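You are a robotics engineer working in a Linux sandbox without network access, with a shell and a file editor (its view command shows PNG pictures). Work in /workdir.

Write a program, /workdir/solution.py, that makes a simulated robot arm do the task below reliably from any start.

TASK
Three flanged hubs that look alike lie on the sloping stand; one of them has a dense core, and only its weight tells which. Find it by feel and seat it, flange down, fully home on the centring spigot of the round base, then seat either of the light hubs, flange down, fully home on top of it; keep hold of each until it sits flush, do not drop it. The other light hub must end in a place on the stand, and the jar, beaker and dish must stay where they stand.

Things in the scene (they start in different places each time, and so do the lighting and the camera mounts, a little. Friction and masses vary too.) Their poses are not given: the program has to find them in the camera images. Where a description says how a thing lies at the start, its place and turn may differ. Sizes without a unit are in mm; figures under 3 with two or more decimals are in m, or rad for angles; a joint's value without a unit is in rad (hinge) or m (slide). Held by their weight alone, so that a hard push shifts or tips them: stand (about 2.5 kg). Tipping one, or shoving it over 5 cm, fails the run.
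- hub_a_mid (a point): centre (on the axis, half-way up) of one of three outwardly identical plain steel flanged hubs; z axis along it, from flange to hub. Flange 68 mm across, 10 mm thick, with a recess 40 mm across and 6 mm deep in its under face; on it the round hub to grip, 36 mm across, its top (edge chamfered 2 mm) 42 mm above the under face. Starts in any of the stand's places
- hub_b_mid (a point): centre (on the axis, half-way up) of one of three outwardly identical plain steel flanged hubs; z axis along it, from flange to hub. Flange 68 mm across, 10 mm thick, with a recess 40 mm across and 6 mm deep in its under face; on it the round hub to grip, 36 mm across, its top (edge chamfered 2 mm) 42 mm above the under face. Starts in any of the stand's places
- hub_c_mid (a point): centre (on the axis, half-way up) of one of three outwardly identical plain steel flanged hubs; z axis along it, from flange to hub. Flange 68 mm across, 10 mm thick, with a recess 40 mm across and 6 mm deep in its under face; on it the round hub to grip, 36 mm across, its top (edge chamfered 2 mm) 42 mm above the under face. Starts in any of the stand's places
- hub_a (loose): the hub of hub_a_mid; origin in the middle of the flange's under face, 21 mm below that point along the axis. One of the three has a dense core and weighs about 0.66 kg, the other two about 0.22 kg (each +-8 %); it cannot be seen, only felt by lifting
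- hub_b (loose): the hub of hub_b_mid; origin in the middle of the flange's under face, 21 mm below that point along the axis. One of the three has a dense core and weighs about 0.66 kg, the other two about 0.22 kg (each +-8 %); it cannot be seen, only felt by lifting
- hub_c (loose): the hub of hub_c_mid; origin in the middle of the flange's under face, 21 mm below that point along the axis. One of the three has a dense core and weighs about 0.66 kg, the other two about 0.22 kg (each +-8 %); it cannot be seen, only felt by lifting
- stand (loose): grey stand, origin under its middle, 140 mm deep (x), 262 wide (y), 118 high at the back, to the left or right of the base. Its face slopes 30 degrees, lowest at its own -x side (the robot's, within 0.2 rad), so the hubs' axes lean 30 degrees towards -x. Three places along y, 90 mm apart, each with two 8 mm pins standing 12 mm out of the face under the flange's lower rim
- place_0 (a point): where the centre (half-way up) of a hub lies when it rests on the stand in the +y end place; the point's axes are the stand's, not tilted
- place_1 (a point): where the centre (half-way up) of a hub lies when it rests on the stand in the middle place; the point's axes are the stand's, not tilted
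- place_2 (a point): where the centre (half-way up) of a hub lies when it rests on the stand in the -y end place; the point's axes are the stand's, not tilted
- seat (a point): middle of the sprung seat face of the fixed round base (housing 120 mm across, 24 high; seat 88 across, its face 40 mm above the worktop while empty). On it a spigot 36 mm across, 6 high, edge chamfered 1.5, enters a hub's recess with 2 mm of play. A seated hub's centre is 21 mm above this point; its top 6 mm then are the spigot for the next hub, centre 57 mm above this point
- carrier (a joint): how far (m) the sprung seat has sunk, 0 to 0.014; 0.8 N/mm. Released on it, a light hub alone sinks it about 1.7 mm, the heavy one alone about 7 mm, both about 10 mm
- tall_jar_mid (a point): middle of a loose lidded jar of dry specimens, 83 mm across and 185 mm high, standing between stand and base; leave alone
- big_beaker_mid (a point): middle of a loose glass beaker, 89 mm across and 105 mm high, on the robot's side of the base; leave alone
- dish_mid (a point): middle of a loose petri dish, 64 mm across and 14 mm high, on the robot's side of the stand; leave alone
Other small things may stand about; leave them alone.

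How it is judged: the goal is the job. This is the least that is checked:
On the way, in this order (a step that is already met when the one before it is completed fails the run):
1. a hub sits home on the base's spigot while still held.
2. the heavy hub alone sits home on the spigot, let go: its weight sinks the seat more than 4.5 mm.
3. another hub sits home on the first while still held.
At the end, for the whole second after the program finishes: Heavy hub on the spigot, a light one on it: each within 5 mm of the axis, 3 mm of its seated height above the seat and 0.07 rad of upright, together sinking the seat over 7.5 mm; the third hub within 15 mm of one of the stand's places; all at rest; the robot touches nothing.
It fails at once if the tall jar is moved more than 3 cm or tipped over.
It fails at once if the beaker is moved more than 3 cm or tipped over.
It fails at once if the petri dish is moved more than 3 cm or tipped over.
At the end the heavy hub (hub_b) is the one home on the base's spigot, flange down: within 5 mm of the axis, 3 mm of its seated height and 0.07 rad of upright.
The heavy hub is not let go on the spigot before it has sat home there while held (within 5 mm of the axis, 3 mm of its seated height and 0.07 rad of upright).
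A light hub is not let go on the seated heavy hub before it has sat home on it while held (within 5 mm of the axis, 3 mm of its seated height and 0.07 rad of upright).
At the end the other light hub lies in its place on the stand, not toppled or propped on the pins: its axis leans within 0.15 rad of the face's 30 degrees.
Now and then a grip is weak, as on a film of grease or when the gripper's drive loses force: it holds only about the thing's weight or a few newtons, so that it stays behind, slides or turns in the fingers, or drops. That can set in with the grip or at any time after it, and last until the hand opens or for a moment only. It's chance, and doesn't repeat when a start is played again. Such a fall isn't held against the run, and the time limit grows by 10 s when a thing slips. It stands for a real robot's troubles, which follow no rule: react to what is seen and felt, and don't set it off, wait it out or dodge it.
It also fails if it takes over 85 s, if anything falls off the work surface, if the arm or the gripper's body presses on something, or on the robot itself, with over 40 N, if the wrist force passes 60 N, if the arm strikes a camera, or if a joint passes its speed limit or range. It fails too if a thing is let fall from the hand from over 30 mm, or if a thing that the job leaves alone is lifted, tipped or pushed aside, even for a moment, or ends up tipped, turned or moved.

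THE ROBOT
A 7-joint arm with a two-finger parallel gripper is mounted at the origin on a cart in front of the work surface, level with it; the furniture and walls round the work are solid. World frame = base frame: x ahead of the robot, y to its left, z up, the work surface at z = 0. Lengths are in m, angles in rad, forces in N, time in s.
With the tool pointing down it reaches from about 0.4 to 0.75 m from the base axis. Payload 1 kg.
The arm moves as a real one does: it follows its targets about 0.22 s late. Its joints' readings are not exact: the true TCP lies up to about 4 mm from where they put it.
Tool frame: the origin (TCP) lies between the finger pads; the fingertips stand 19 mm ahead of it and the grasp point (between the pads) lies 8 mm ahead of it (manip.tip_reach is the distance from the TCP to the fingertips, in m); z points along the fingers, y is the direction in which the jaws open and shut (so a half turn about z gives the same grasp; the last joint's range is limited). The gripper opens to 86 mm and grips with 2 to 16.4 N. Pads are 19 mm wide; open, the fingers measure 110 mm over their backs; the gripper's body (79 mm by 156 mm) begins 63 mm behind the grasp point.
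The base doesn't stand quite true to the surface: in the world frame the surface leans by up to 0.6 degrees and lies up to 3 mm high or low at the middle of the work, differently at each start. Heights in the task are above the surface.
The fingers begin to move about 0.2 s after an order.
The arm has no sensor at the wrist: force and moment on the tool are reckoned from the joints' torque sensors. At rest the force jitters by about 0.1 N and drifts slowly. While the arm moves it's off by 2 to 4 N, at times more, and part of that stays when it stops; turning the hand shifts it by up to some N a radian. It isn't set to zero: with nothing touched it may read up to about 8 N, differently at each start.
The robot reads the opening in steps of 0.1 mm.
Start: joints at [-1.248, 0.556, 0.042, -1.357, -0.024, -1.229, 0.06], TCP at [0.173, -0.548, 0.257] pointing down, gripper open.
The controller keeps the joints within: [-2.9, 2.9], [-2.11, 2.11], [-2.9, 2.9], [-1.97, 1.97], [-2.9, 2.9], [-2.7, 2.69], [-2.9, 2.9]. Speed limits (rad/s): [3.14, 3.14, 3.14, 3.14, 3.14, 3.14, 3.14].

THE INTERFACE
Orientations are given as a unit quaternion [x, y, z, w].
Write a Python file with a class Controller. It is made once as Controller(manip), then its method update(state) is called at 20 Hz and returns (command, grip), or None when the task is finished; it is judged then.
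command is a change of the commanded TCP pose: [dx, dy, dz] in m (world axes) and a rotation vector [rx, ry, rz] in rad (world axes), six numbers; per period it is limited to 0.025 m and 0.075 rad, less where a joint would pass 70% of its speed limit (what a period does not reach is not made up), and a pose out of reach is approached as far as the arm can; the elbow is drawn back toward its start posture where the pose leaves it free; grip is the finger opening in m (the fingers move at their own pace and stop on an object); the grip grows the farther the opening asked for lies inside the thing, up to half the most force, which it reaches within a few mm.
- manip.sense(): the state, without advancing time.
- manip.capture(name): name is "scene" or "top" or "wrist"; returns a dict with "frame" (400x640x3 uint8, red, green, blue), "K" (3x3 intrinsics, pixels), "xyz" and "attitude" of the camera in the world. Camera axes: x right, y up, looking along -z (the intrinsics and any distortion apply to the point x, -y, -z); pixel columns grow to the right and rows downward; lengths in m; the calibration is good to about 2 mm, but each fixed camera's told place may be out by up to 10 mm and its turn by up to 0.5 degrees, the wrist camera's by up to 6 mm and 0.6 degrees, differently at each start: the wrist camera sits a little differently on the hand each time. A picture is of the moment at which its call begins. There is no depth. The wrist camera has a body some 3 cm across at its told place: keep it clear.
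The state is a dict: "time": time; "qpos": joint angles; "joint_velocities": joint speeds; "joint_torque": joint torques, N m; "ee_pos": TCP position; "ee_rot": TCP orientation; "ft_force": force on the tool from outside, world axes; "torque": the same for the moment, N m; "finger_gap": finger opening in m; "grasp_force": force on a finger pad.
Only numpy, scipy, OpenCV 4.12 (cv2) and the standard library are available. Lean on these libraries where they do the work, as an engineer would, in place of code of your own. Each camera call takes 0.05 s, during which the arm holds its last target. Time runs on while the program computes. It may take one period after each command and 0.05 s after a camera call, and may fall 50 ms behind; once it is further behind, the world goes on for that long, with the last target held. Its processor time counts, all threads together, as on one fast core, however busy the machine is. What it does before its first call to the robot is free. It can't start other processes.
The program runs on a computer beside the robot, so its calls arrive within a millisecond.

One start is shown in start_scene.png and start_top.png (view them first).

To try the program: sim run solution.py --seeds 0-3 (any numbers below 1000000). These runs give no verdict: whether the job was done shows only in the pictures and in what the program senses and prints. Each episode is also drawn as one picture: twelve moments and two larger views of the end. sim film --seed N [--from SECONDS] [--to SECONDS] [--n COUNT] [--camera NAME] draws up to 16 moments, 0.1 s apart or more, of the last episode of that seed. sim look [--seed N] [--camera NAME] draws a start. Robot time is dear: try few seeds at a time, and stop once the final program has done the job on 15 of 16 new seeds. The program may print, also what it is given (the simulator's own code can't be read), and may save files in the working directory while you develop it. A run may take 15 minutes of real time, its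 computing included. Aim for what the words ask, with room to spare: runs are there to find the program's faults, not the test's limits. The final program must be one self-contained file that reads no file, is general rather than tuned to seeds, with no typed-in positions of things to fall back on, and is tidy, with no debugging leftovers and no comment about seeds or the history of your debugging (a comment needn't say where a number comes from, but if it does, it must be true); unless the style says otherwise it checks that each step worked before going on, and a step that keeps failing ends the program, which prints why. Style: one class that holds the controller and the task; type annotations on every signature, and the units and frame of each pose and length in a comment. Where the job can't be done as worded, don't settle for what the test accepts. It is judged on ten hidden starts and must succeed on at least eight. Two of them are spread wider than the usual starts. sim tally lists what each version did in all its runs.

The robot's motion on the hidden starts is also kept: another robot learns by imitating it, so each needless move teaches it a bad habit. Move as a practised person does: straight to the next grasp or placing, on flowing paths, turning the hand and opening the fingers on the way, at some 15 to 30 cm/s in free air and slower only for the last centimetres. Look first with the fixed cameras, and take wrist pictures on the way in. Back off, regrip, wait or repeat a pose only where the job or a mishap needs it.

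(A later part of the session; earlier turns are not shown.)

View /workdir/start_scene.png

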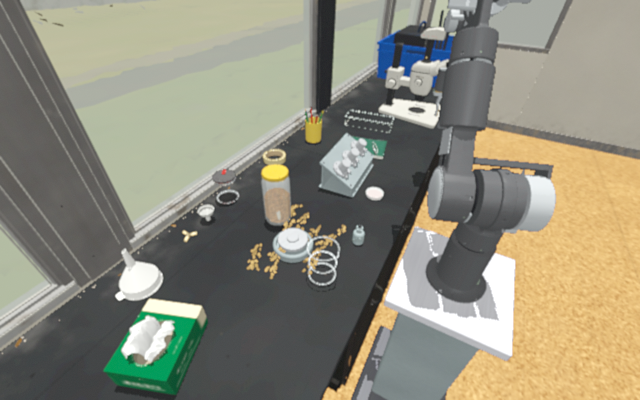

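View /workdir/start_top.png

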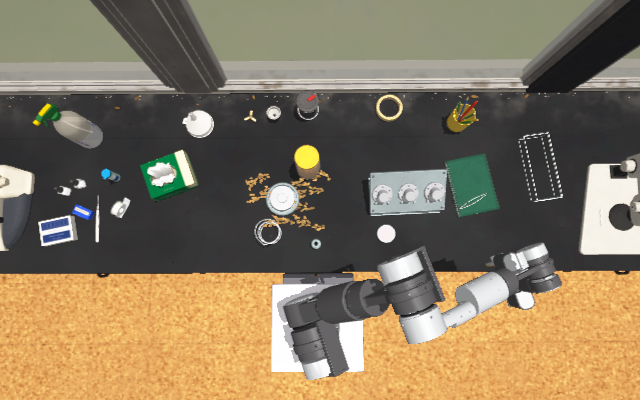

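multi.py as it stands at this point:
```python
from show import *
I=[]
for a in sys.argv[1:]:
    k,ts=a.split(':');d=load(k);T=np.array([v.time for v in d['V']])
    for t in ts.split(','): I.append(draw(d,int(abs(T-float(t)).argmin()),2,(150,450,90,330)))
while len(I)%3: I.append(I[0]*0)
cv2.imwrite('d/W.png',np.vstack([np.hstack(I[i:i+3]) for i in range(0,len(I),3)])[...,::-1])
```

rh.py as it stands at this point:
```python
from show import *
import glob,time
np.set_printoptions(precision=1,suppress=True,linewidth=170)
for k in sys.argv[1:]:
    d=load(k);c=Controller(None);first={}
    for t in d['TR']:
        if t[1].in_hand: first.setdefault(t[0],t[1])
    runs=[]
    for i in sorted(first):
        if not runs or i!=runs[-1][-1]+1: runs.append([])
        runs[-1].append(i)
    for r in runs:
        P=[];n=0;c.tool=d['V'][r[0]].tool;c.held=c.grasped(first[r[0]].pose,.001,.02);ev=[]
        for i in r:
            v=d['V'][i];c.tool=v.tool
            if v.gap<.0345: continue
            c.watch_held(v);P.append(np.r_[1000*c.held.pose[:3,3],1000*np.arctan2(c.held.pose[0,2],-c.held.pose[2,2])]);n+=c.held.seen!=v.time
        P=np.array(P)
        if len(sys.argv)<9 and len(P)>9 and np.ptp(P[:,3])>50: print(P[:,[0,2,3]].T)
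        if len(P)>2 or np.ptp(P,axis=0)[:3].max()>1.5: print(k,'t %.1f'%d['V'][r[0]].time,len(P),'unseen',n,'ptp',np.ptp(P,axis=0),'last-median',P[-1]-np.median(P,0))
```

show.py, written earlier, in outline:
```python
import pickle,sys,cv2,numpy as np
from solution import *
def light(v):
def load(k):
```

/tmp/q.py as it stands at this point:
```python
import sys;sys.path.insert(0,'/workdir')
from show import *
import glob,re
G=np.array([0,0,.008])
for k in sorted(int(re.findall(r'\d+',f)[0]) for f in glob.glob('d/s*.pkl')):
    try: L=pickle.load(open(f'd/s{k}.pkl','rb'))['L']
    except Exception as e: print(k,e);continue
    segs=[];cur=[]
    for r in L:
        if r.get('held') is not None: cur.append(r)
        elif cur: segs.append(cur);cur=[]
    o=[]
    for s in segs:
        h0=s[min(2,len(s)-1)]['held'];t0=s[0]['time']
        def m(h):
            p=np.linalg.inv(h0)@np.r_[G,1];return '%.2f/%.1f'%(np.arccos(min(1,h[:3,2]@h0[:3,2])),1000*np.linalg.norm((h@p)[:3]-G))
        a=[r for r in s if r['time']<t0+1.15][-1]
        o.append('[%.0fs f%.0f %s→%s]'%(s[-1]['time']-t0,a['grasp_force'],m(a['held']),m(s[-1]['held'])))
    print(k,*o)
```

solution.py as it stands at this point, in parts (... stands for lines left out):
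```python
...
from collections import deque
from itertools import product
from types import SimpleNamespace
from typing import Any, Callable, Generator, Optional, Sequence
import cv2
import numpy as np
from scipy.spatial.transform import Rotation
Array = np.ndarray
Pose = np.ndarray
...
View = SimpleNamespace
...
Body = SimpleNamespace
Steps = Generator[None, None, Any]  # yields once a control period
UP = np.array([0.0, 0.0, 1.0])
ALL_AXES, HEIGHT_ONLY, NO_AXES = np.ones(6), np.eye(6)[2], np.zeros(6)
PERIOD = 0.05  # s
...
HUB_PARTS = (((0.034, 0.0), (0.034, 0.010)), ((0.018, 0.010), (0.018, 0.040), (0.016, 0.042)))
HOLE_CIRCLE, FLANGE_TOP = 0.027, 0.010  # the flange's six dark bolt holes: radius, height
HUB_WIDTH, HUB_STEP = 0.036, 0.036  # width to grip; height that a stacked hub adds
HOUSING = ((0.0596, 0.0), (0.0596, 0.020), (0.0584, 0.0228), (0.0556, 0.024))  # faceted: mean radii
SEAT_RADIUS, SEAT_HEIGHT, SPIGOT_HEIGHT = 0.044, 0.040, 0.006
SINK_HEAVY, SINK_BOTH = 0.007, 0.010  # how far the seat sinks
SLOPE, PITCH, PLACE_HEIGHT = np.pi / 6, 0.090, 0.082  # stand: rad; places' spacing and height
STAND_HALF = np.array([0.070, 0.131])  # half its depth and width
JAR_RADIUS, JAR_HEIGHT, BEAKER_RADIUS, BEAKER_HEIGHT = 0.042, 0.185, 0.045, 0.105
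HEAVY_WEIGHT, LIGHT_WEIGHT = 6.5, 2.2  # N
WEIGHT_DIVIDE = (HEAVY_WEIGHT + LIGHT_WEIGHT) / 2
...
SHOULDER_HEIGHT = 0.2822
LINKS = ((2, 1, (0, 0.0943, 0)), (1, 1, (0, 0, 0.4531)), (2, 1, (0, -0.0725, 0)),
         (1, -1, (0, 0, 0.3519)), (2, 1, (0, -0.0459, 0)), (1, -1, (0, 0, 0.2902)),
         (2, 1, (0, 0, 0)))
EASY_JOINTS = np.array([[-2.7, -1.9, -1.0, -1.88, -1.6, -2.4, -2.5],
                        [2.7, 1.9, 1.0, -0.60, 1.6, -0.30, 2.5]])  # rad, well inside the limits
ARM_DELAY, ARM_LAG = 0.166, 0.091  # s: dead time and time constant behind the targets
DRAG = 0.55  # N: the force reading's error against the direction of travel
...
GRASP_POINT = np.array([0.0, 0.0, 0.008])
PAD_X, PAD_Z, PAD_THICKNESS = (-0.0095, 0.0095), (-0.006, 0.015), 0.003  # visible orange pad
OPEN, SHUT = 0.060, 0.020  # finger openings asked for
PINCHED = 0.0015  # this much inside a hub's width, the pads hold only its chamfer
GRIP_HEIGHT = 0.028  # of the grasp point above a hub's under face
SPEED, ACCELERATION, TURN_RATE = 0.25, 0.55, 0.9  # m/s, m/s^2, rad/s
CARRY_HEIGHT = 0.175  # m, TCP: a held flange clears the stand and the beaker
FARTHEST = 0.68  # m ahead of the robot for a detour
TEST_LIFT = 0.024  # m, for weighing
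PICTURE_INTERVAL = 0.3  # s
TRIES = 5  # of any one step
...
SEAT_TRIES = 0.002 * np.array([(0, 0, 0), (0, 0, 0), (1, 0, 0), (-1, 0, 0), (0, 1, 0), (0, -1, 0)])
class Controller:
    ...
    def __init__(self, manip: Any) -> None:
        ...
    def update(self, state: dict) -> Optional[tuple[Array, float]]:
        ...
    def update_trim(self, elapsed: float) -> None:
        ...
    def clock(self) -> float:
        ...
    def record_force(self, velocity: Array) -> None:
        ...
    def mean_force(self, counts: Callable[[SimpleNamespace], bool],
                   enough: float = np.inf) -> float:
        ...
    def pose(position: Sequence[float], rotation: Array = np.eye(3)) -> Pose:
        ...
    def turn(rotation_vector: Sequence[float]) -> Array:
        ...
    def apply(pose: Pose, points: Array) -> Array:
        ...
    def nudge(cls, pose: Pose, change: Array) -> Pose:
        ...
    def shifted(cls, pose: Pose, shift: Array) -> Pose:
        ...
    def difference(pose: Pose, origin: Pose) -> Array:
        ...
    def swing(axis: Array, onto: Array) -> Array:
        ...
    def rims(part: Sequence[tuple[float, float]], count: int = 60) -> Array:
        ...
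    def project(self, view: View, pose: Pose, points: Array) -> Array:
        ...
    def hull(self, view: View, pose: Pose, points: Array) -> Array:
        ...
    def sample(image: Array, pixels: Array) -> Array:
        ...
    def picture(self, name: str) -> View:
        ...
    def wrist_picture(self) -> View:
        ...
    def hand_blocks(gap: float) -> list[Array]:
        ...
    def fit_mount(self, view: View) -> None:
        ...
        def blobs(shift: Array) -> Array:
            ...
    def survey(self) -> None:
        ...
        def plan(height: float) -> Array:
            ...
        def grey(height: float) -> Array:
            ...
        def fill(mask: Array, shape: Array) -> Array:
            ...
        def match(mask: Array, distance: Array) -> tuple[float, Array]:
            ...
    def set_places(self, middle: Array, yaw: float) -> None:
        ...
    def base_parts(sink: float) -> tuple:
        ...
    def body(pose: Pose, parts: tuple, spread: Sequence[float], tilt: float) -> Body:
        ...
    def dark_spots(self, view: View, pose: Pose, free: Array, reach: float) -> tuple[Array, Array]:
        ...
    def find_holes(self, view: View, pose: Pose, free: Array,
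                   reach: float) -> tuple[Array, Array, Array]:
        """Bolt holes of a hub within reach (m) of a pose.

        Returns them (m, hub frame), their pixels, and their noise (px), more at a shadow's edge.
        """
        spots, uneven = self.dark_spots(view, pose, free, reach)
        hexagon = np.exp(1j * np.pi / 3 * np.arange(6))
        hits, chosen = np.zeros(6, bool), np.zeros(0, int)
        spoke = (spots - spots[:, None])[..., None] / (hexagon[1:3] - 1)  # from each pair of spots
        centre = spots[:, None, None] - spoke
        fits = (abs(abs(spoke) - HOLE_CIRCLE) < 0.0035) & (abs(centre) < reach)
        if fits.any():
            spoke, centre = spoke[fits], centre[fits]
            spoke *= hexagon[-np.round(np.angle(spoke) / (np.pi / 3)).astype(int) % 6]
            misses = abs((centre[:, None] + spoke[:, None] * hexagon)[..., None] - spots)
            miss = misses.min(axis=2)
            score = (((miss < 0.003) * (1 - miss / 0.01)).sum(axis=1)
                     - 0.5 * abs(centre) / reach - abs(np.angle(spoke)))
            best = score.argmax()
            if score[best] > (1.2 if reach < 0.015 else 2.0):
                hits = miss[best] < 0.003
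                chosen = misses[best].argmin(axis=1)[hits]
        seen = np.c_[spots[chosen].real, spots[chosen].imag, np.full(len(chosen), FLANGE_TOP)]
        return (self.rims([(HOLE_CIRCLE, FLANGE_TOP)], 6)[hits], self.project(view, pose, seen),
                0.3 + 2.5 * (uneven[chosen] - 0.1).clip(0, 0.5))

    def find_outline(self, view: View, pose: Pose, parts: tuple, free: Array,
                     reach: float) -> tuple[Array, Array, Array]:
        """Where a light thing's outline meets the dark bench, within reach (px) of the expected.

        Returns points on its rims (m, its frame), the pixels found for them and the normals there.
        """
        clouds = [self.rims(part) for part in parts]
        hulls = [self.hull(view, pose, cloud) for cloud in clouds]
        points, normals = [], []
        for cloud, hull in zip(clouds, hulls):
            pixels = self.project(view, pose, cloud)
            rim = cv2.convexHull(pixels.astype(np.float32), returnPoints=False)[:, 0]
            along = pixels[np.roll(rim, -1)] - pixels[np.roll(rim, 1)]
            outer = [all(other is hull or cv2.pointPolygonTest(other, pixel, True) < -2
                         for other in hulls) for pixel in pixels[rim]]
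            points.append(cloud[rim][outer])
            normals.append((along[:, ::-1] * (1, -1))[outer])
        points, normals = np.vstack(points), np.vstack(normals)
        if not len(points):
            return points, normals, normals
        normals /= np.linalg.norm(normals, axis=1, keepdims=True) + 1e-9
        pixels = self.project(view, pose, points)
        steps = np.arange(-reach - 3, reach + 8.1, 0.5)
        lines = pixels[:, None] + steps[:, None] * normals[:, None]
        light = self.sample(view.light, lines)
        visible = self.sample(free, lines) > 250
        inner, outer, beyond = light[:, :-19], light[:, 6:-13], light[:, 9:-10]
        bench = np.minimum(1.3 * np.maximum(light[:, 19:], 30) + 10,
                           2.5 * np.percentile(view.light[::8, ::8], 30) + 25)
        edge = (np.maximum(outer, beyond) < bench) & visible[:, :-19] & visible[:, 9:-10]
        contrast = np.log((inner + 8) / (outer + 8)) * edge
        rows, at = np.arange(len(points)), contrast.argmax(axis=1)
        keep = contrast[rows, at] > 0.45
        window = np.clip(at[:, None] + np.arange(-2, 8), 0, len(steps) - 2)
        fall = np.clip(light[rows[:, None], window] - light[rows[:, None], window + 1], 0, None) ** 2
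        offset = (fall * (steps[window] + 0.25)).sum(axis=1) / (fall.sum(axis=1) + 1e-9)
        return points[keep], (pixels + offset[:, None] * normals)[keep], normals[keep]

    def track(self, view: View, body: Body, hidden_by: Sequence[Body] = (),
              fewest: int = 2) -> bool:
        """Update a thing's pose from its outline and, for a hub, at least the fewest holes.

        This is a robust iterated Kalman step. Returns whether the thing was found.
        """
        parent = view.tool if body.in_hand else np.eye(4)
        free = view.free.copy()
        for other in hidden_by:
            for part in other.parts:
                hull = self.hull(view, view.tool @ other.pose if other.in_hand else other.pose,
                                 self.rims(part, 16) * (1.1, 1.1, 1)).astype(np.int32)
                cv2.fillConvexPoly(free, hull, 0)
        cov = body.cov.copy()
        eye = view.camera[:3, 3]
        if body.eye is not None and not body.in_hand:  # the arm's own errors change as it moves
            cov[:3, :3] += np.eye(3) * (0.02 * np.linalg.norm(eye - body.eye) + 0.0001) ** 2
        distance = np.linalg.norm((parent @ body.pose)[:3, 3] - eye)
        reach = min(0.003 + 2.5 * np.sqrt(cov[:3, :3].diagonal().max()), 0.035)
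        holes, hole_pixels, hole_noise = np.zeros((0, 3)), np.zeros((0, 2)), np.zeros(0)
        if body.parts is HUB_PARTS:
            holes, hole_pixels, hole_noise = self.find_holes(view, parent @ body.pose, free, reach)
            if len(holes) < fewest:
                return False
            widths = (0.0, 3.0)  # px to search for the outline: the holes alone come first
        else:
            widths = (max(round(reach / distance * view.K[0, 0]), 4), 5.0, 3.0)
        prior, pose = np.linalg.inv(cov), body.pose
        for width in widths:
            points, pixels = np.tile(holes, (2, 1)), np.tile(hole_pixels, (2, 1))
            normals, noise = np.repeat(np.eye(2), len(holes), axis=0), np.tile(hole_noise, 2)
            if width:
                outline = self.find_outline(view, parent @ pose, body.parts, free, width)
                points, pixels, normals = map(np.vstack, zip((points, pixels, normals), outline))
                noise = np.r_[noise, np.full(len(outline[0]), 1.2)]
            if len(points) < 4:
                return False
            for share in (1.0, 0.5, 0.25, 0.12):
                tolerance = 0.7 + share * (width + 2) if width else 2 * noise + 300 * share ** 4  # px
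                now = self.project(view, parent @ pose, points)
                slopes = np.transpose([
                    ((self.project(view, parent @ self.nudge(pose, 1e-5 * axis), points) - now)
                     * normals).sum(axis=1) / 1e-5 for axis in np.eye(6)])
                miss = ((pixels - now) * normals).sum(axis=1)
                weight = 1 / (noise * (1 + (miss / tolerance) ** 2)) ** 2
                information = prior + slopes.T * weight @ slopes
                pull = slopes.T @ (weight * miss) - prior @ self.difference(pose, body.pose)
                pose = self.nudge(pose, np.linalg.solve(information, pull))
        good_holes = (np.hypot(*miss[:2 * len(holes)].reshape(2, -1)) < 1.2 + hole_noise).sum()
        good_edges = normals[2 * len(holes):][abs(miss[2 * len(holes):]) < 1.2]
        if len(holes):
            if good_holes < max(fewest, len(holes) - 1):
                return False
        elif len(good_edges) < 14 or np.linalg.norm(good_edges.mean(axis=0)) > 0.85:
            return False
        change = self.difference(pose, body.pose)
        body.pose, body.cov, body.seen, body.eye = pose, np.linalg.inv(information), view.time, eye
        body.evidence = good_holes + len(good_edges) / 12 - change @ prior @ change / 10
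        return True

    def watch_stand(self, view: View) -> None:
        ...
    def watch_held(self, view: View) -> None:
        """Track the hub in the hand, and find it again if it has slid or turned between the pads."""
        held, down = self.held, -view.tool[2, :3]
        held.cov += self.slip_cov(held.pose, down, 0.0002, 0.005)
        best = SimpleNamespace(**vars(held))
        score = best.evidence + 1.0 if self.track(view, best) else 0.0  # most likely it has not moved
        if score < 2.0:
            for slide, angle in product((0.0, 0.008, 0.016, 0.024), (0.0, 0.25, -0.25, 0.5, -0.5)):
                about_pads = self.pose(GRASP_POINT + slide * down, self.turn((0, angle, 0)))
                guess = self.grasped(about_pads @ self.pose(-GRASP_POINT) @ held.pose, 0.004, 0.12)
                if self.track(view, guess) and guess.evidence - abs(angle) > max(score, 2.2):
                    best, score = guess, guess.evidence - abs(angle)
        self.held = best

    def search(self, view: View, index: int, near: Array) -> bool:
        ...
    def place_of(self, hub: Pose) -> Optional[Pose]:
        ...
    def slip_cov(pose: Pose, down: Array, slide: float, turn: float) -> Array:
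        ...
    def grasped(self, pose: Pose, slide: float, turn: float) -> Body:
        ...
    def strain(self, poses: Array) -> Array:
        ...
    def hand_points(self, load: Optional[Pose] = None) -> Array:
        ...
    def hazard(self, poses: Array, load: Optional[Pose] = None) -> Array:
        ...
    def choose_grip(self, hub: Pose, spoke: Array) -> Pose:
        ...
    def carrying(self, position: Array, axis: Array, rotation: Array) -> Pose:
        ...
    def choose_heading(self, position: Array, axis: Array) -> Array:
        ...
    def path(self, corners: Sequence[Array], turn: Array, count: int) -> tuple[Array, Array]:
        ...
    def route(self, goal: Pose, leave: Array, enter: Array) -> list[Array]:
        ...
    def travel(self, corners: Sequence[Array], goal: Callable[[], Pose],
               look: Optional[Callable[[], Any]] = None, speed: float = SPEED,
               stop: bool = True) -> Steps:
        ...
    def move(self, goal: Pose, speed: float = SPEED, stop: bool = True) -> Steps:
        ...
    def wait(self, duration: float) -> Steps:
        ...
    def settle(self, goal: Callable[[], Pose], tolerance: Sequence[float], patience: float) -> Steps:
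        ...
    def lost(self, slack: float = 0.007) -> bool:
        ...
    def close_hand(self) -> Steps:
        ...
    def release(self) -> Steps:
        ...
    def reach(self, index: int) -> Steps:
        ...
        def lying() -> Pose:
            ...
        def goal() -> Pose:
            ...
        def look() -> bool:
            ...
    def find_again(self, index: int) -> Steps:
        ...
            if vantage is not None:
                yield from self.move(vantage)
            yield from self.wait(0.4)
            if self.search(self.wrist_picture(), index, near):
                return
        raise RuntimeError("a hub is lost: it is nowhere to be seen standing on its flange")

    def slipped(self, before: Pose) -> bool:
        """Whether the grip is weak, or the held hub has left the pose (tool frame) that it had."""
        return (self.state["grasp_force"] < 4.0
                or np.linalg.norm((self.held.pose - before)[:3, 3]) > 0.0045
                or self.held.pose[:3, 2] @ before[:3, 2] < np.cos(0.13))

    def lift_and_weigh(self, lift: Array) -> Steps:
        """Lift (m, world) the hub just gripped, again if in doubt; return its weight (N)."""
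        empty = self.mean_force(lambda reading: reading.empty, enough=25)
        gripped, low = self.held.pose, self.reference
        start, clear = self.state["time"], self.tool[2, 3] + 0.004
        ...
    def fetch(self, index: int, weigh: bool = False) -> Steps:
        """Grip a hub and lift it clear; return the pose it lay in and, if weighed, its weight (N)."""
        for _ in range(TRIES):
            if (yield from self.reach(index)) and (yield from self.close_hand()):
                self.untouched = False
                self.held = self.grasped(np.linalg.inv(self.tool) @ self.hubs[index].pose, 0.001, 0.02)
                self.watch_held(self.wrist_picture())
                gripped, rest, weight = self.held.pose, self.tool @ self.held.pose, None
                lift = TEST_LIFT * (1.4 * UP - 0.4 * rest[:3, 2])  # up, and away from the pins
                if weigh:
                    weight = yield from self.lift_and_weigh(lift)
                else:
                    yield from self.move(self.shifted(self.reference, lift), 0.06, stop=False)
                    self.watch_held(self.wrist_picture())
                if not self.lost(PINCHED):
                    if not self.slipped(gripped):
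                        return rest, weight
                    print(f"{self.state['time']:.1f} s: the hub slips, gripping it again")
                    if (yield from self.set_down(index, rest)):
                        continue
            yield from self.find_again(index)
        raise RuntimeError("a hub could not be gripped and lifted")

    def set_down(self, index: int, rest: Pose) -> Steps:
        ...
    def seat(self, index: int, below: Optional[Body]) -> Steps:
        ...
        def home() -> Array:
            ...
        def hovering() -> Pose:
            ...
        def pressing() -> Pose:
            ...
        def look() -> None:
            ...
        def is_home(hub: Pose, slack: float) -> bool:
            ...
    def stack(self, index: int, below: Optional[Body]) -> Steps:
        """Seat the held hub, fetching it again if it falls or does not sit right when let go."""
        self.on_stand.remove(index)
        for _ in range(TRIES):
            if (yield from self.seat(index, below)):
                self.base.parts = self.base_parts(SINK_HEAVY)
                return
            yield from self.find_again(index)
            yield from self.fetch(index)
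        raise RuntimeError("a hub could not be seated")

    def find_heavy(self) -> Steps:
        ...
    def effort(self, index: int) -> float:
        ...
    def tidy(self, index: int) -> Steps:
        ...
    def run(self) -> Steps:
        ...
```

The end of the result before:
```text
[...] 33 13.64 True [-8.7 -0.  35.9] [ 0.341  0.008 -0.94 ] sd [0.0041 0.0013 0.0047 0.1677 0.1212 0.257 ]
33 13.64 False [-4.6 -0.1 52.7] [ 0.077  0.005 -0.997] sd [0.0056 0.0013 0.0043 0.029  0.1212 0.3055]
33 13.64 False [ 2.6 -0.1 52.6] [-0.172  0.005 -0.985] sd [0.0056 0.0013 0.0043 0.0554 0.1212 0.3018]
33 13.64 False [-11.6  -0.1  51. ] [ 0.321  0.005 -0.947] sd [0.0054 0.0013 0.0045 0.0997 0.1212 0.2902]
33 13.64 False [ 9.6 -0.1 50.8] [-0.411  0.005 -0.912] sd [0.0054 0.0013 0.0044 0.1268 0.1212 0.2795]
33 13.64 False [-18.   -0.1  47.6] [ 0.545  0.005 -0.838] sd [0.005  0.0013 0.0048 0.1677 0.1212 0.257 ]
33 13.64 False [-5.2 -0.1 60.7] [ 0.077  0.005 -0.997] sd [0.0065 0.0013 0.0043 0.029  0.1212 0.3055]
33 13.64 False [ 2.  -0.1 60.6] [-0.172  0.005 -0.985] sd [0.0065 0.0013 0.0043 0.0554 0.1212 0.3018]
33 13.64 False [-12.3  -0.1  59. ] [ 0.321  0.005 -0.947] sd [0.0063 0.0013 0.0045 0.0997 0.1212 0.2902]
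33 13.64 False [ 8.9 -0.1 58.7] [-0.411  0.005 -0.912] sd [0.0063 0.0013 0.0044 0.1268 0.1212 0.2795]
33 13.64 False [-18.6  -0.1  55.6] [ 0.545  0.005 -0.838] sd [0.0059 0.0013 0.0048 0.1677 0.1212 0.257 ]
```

```bash
cd /workdir && python3 multi.py 106:8.0,8.8,9.7,10.0,10.6,11.5,12.1,12.4,13.64
```

View /workdir/d/W.png

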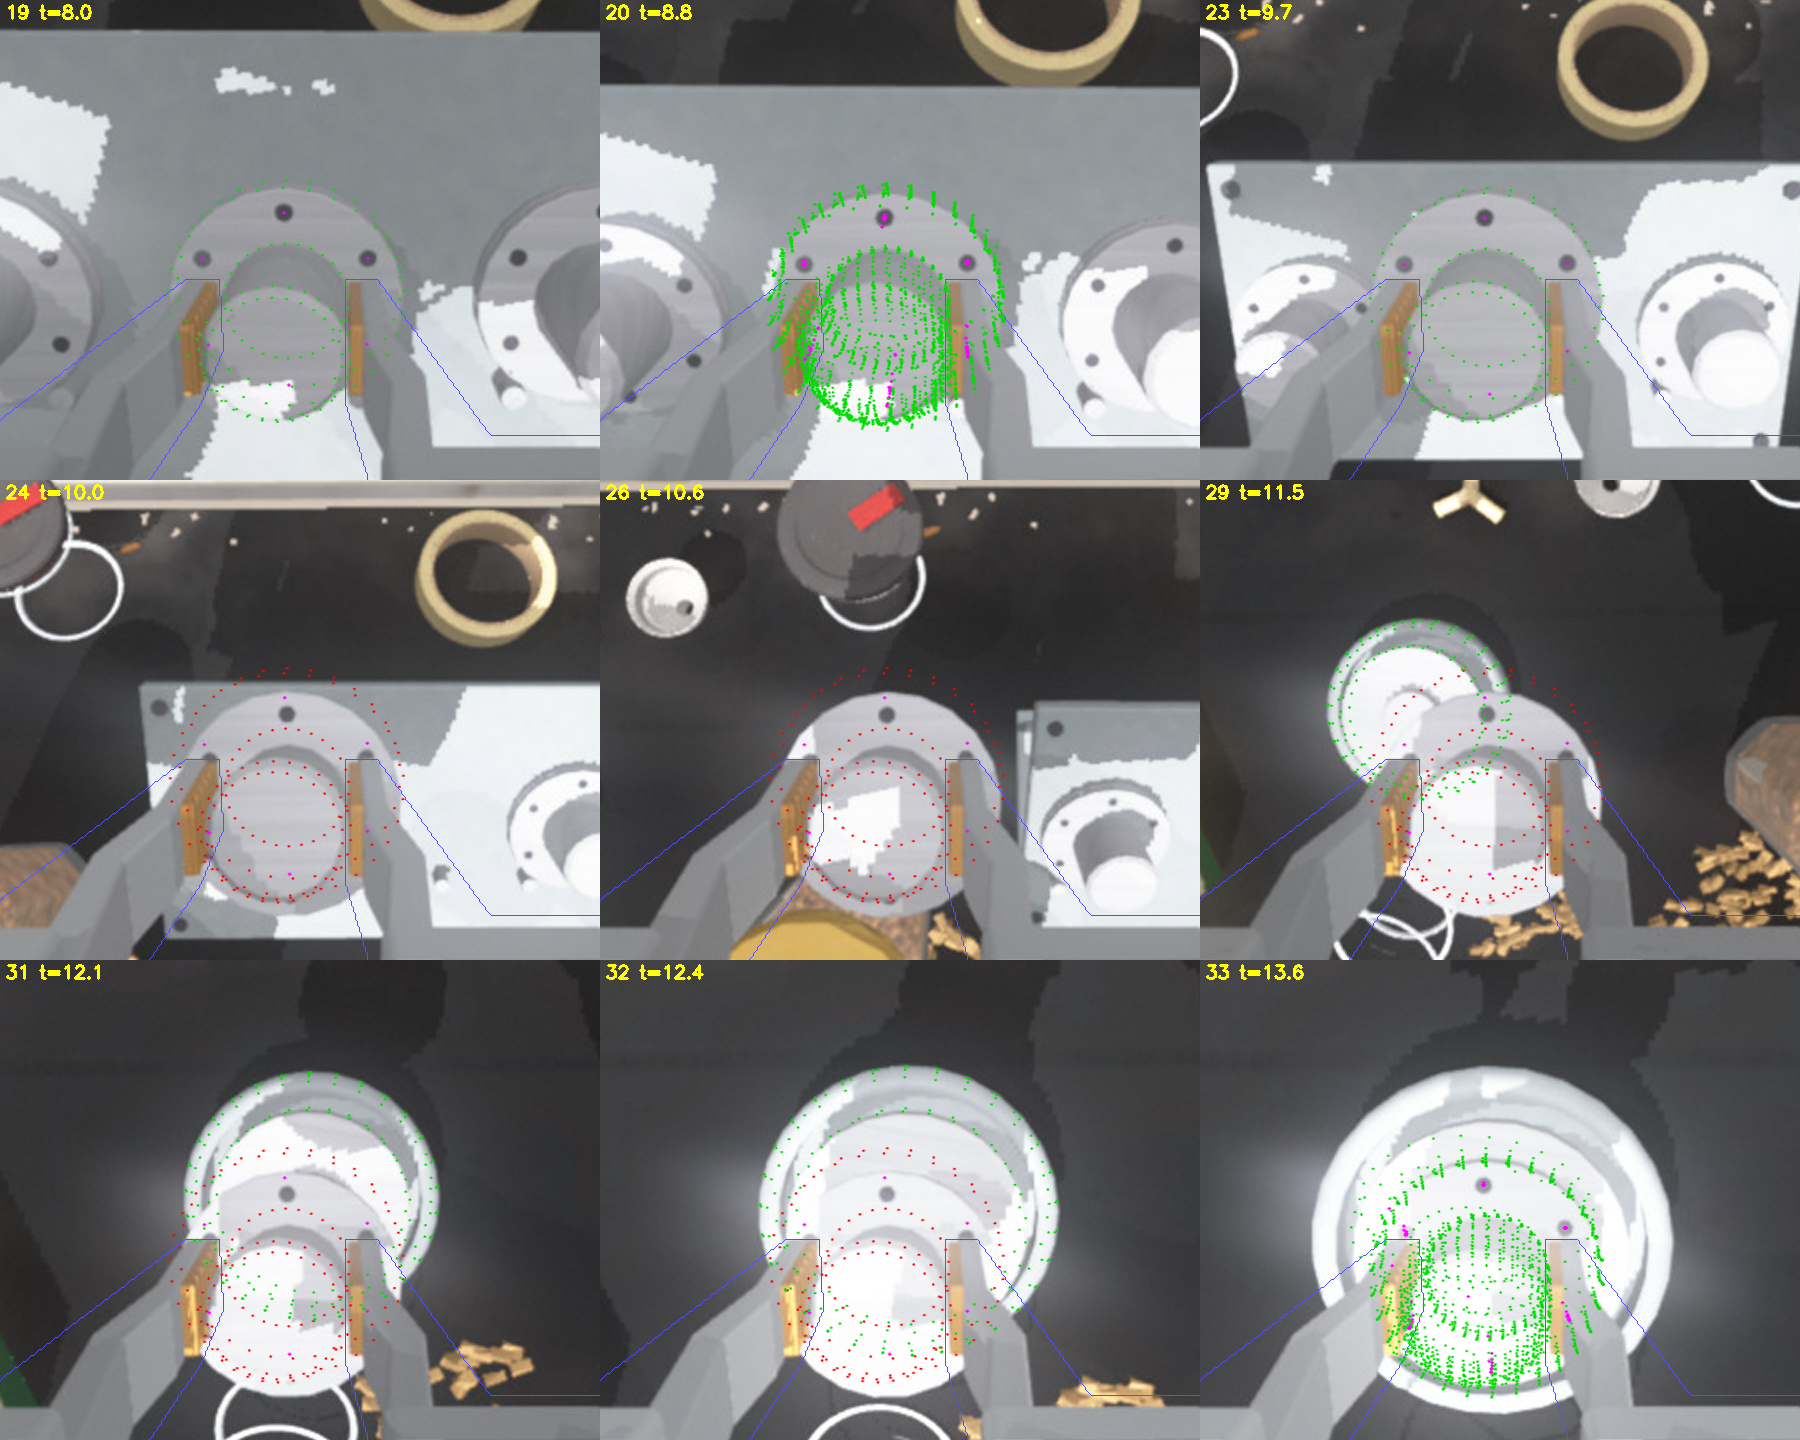

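```bash
cd /workdir && cp solution.py /tmp/v50.py && python3 rh.py 12 13 14 15 16 17 18 19 20 21 23 106 > /tmp/rh0.txt; python3 - <<'E'
s=open('/workdir/solution.py').read()
def rep(a,b):
    global s
    assert s.count(a)==1,a
    s=s.replace(a,b)
rep('''                chosen = misses[best].argmin(axis=1)[hits]
''','''                chosen = misses[best].argmin(axis=1)[hits]
        misses = abs(HOLE_CIRCLE * hexagon[:, None] - spots)
        if not hits.any() and (misses < min(reach, 0.006)).any():  # a lone hole, where one is due
            hole, spot = np.unravel_index(misses.argmin(), misses.shape)
            hits[hole], chosen = True, np.array([spot])
''')
rep("            if len(points) < 4:\n","            if not len(points):\n")
rep('''        score = best.evidence + 1.0 if self.track(view, best) else 0.0  # most likely it has not moved
''','''        found = self.track(view, best, fewest=1)
        score = best.evidence + 1.0 if found else 0.0  # most likely it has not moved
''')
rep('''                if self.track(view, guess) and guess.evidence - abs(angle) > max(score, 2.2):
''','''                if self.track(view, guess, fewest=1) and guess.evidence - abs(angle) > max(score, 2.2):
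''')
open('/workdir/solution.py','w').write(s)
E
python3 rh.py 12 13 14 15 16 17 18 19 20 21 23 106 > /tmp/rh1.txt; diff /tmp/rh0.txt /tmp/rh1.txt; wc -l /tmp/rh1.txt
cat > /tmp/q.py <<'E'
import sys;sys.path.insert(0,'/workdir')
from show import *
import time
k,t0,t1=sys.argv[1],*map(float,sys.argv[2:4])
d=load(k);c=Controller(None);T=[t for t in d['TR'] if t[1].in_hand and t0<d['V'][t[0]].time<t1]
c.tool=d['V'][T[0][0]].tool;c.held=c.grasped(T[0][1].pose,.001,.02);ids=sorted({t[0] for t in T});d['TR']=[];I=[]
for i in ids:
    v=d['V'][i];c.tool=v.tool;t=time.time();c.watch_held(v);h=c.held
    print(i,'%.1f'%v.time,h.seen==v.time,(1000*h.pose[:3,3]).round(1),h.pose[:3,2].round(3),'ev %.1f'%h.evidence,'%.3f'%(time.time()-t))
    d['TR'].append((i,h,[],h.seen==v.time,h.pose));I.append(draw(d,i,2,(150,450,120,330)))
I=I[-10:-4]+I[-3:]
cv2.imwrite('d/W.png',np.vstack([np.hstack(I[i:i+3]) for i in range(0,len(I),3)])[...,::-1])
E
python3 /tmp/q.py 106 7.8 14
```

View /workdir/d/W.png

```text
31c31
< 106 t 8.0 15 unseen 9 ptp [  5.    0.2   0.8 125. ] last-median [-1.9 -0.2 -0.5 40.3]
---
> 106 t 8.0 15 unseen 2 ptp [ 13.2   0.3   5.8 326.7] last-median [0. 0. 0. 0.]
32 /tmp/rh1.txt
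19 8.0 True [-0.2 -0.1 36. ] [-0.007  0.006 -1.   ] ev 3.0 0.015
20 8.8 True [-3.2  0.  36.8] [ 0.073  0.005 -0.997] ev 2.9 0.237
21 9.1 True [-3.3  0.  36.7] [ 0.078  0.005 -0.997] ev 3.0 0.011
22 9.4 True [-3.3  0.  36.7] [ 0.078  0.005 -0.997] ev 3.0 0.010
23 9.7 True [-3.3  0.  36.8] [ 0.078  0.005 -0.997] ev 3.0 0.012
24 10.0 False [-3.3  0.  36.8] [ 0.078  0.005 -0.997] ev 3.0 0.175
25 10.3 True [-13.4  -0.2  41.8] [ 0.314  0.005 -0.949] ev 3.0 0.161
26 10.6 True [-13.3  -0.2  41.6] [ 0.315  0.006 -0.949] ev 3.7 0.011
27 10.9 True [-13.1  -0.2  41.6] [ 0.305  0.004 -0.952] ev 3.9 0.012
28 11.2 True [-13.   -0.2  41.7] [ 0.304  0.005 -0.953] ev 3.9 0.010
29 11.5 True [-12.9  -0.2  41.8] [ 0.305  0.004 -0.952] ev 2.9 0.011
30 11.8 True [-13.   -0.2  41.7] [ 0.306  0.004 -0.952] ev 2.4 0.011
31 12.1 True [-12.8  -0.2  41.7] [ 0.303  0.004 -0.953] ev 2.0 0.012
32 12.4 True [-12.8  -0.2  41.7] [ 0.304  0.003 -0.953] ev 2.1 0.012
33 13.6 False [-12.8  -0.2  41.7] [ 0.304  0.003 -0.953] ev 2.1 0.157
```

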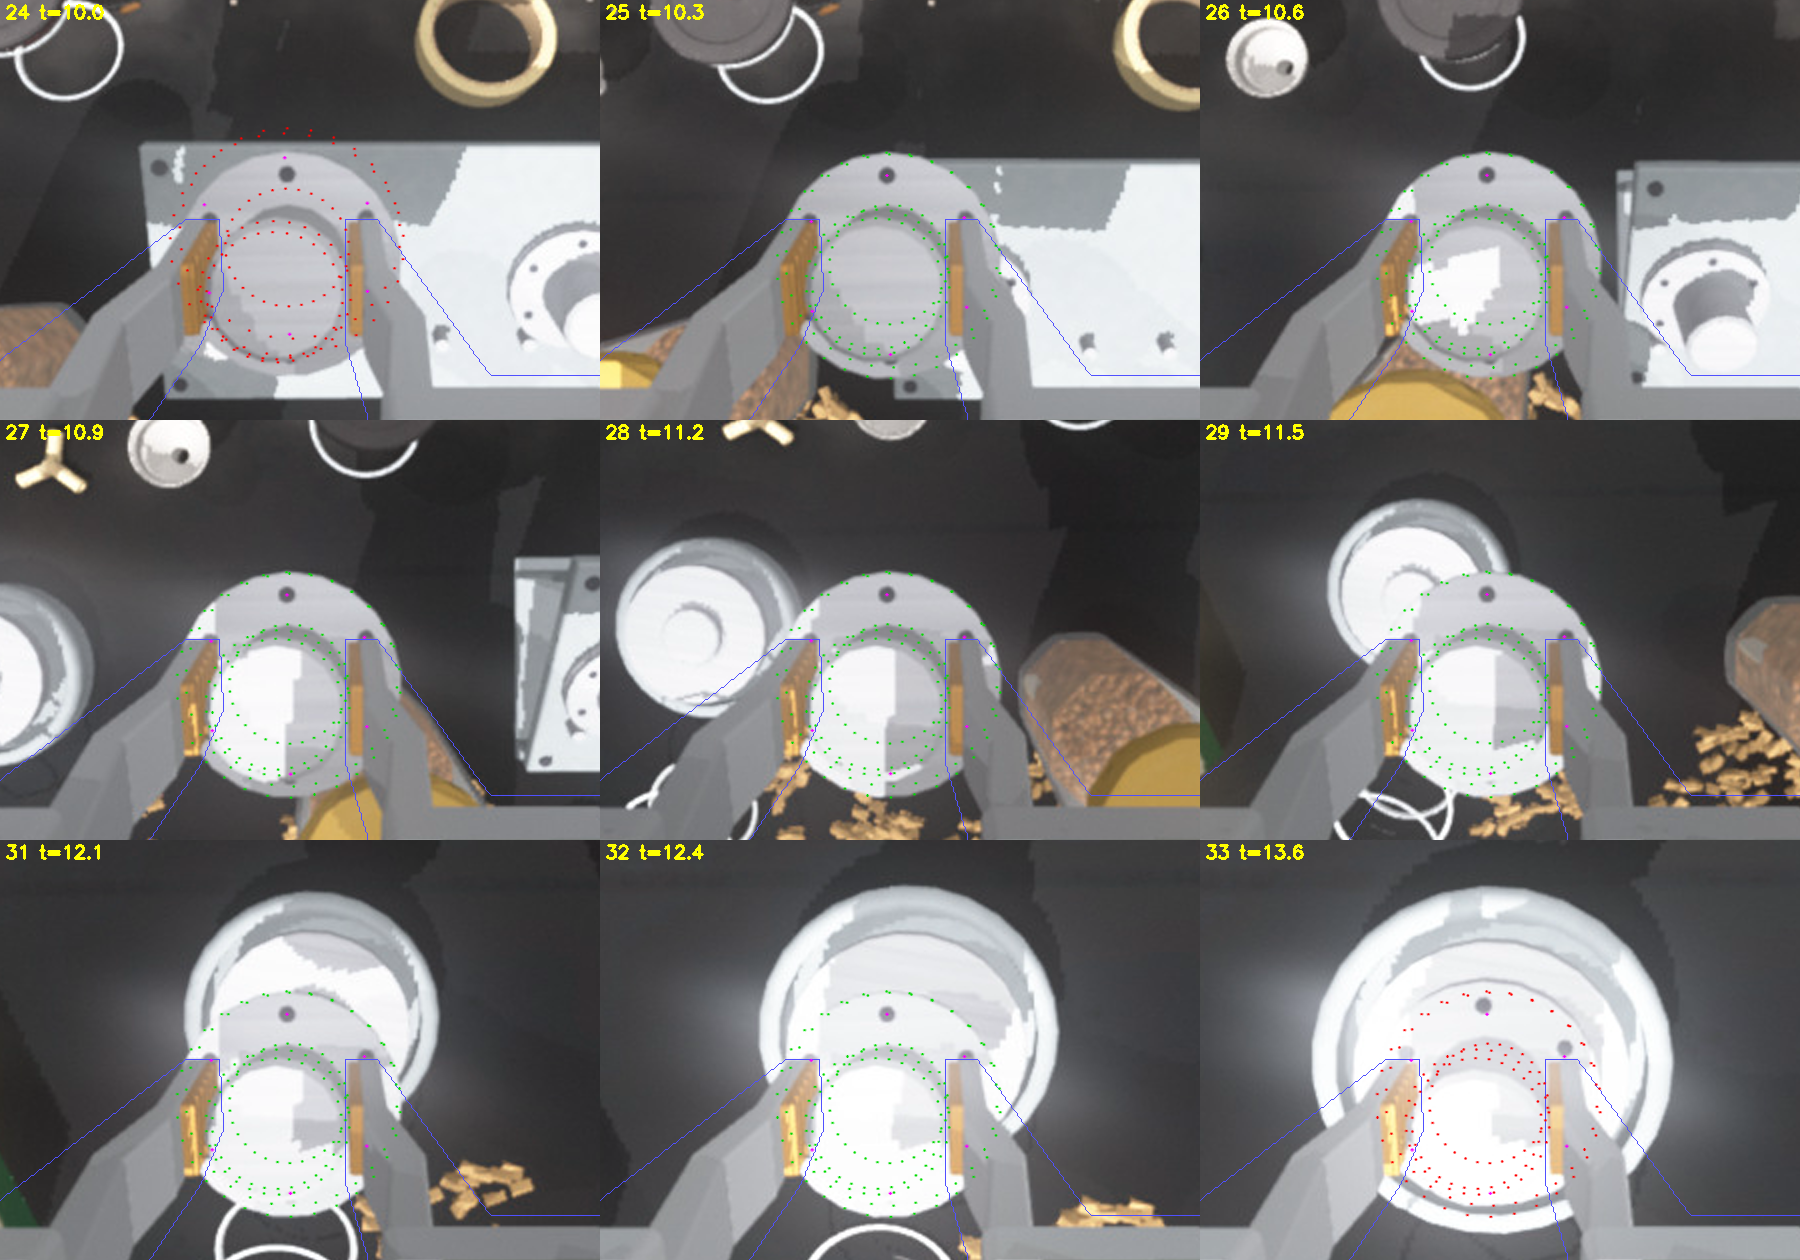

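```bash
cd /workdir && python3 - <<'E'
s=open('/workdir/solution.py').read()
def rep(a,b):
    global s
    assert s.count(a)==1,a
    s=s.replace(a,b)
rep("        if score < 2.0:\n","        if score < 1.8:\n")
rep('''                if self.track(view, guess, fewest=1) and guess.evidence - abs(angle) > max(score, 2.2):
''','''                found = self.track(view, guess, fewest=1)
                if found and guess.evidence - abs(angle) > max(score, 1.7):
''')
rep('''    def slipped(self, before: Pose) -> bool:
        """Whether the grip is weak, or the held hub has left the pose (tool frame) that it had."""
        return (self.state["grasp_force"] < 4.0
                or np.linalg.norm((self.held.pose - before)[:3, 3]) > 0.0045
                or self.held.pose[:3, 2] @ before[:3, 2] < np.cos(0.13))
''','''    def slipped(self, before: Pose, turn: float = np.pi) -> bool:
        """Whether the grip is weak, or the hub has slid or turned (rad) from a pose (tool frame)."""
        slide = self.apply(self.held.pose @ np.linalg.inv(before), GRASP_POINT) - GRASP_POINT
        return (self.state["grasp_force"] < 4.0 or np.linalg.norm(slide) > 0.004
                or self.held.pose[:3, 2] @ before[:3, 2] < np.cos(turn))
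''')
rep('''        for _ in range(TRIES):
            if (yield from self.reach(index))''','''        for attempt in range(TRIES):
            if (yield from self.reach(index))''')
rep('''                    if not self.slipped(gripped):
''','''                    # A hub that turns in one grip after another is just smooth, and is taken so.
                    if not self.slipped(gripped, turn=0.17 * (attempt + 1)):
''')
open('/workdir/solution.py','w').write(s)
E
python3 rh.py 12 13 14 15 16 17 18 19 20 21 23 106 > /tmp/rh1.txt; diff /tmp/rh0.txt /tmp/rh1.txt; python3 /tmp/q.py 106 7.8 14 | tail -3; python3 rh.py 4 5 6 7 8 9 10 11 22 24 > /tmp/rh3.txt; mkdir -p /tmp/old; cp /tmp/v50.py /tmp/old/solution.py; cp rh.py show.py /tmp/old/; python3 /tmp/old/rh.py 4 5 6 7 8 9 10 11 22 24 > /tmp/rh2.txt; diff /tmp/rh2.txt /tmp/rh3.txt
```

```text
28c28
< 23 t 14.7 13 unseen 1 ptp [ 0.7  0.2  0.7 29.9] last-median [-0.   0.   0.4  0. ]
---
> 23 t 14.7 13 unseen 0 ptp [  8.5   3.4  24.8 108.7] last-median [ 8.2 -3.2 24.4 88.7]
30,31c30,31
< 23 t 29.1 12 unseen 1 ptp [ 0.5  0.2  0.3 27.4] last-median [ 0. -0.  0.  0.]
< 106 t 8.0 15 unseen 9 ptp [  5.    0.2   0.8 125. ] last-median [-1.9 -0.2 -0.5 40.3]
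---
> 23 t 29.1 12 unseen 0 ptp [ 15.    1.1  24.8 541.9] last-median [  14.8    1.    24.7 -532.7]
> 106 t 8.0 15 unseen 1 ptp [ 13.2   0.3   5.8 326.7] last-median [   4.9    0.1   -2.4 -118.7]
31 12.1 True [-12.8  -0.2  41.7] [ 0.303  0.004 -0.953] ev 2.0 0.007
32 12.4 True [-12.8  -0.2  41.7] [ 0.304  0.003 -0.953] ev 2.1 0.007
33 13.6 True [-7.9 -0.1 39.2] [ 0.188  0.003 -0.982] ev 1.8 0.104
```

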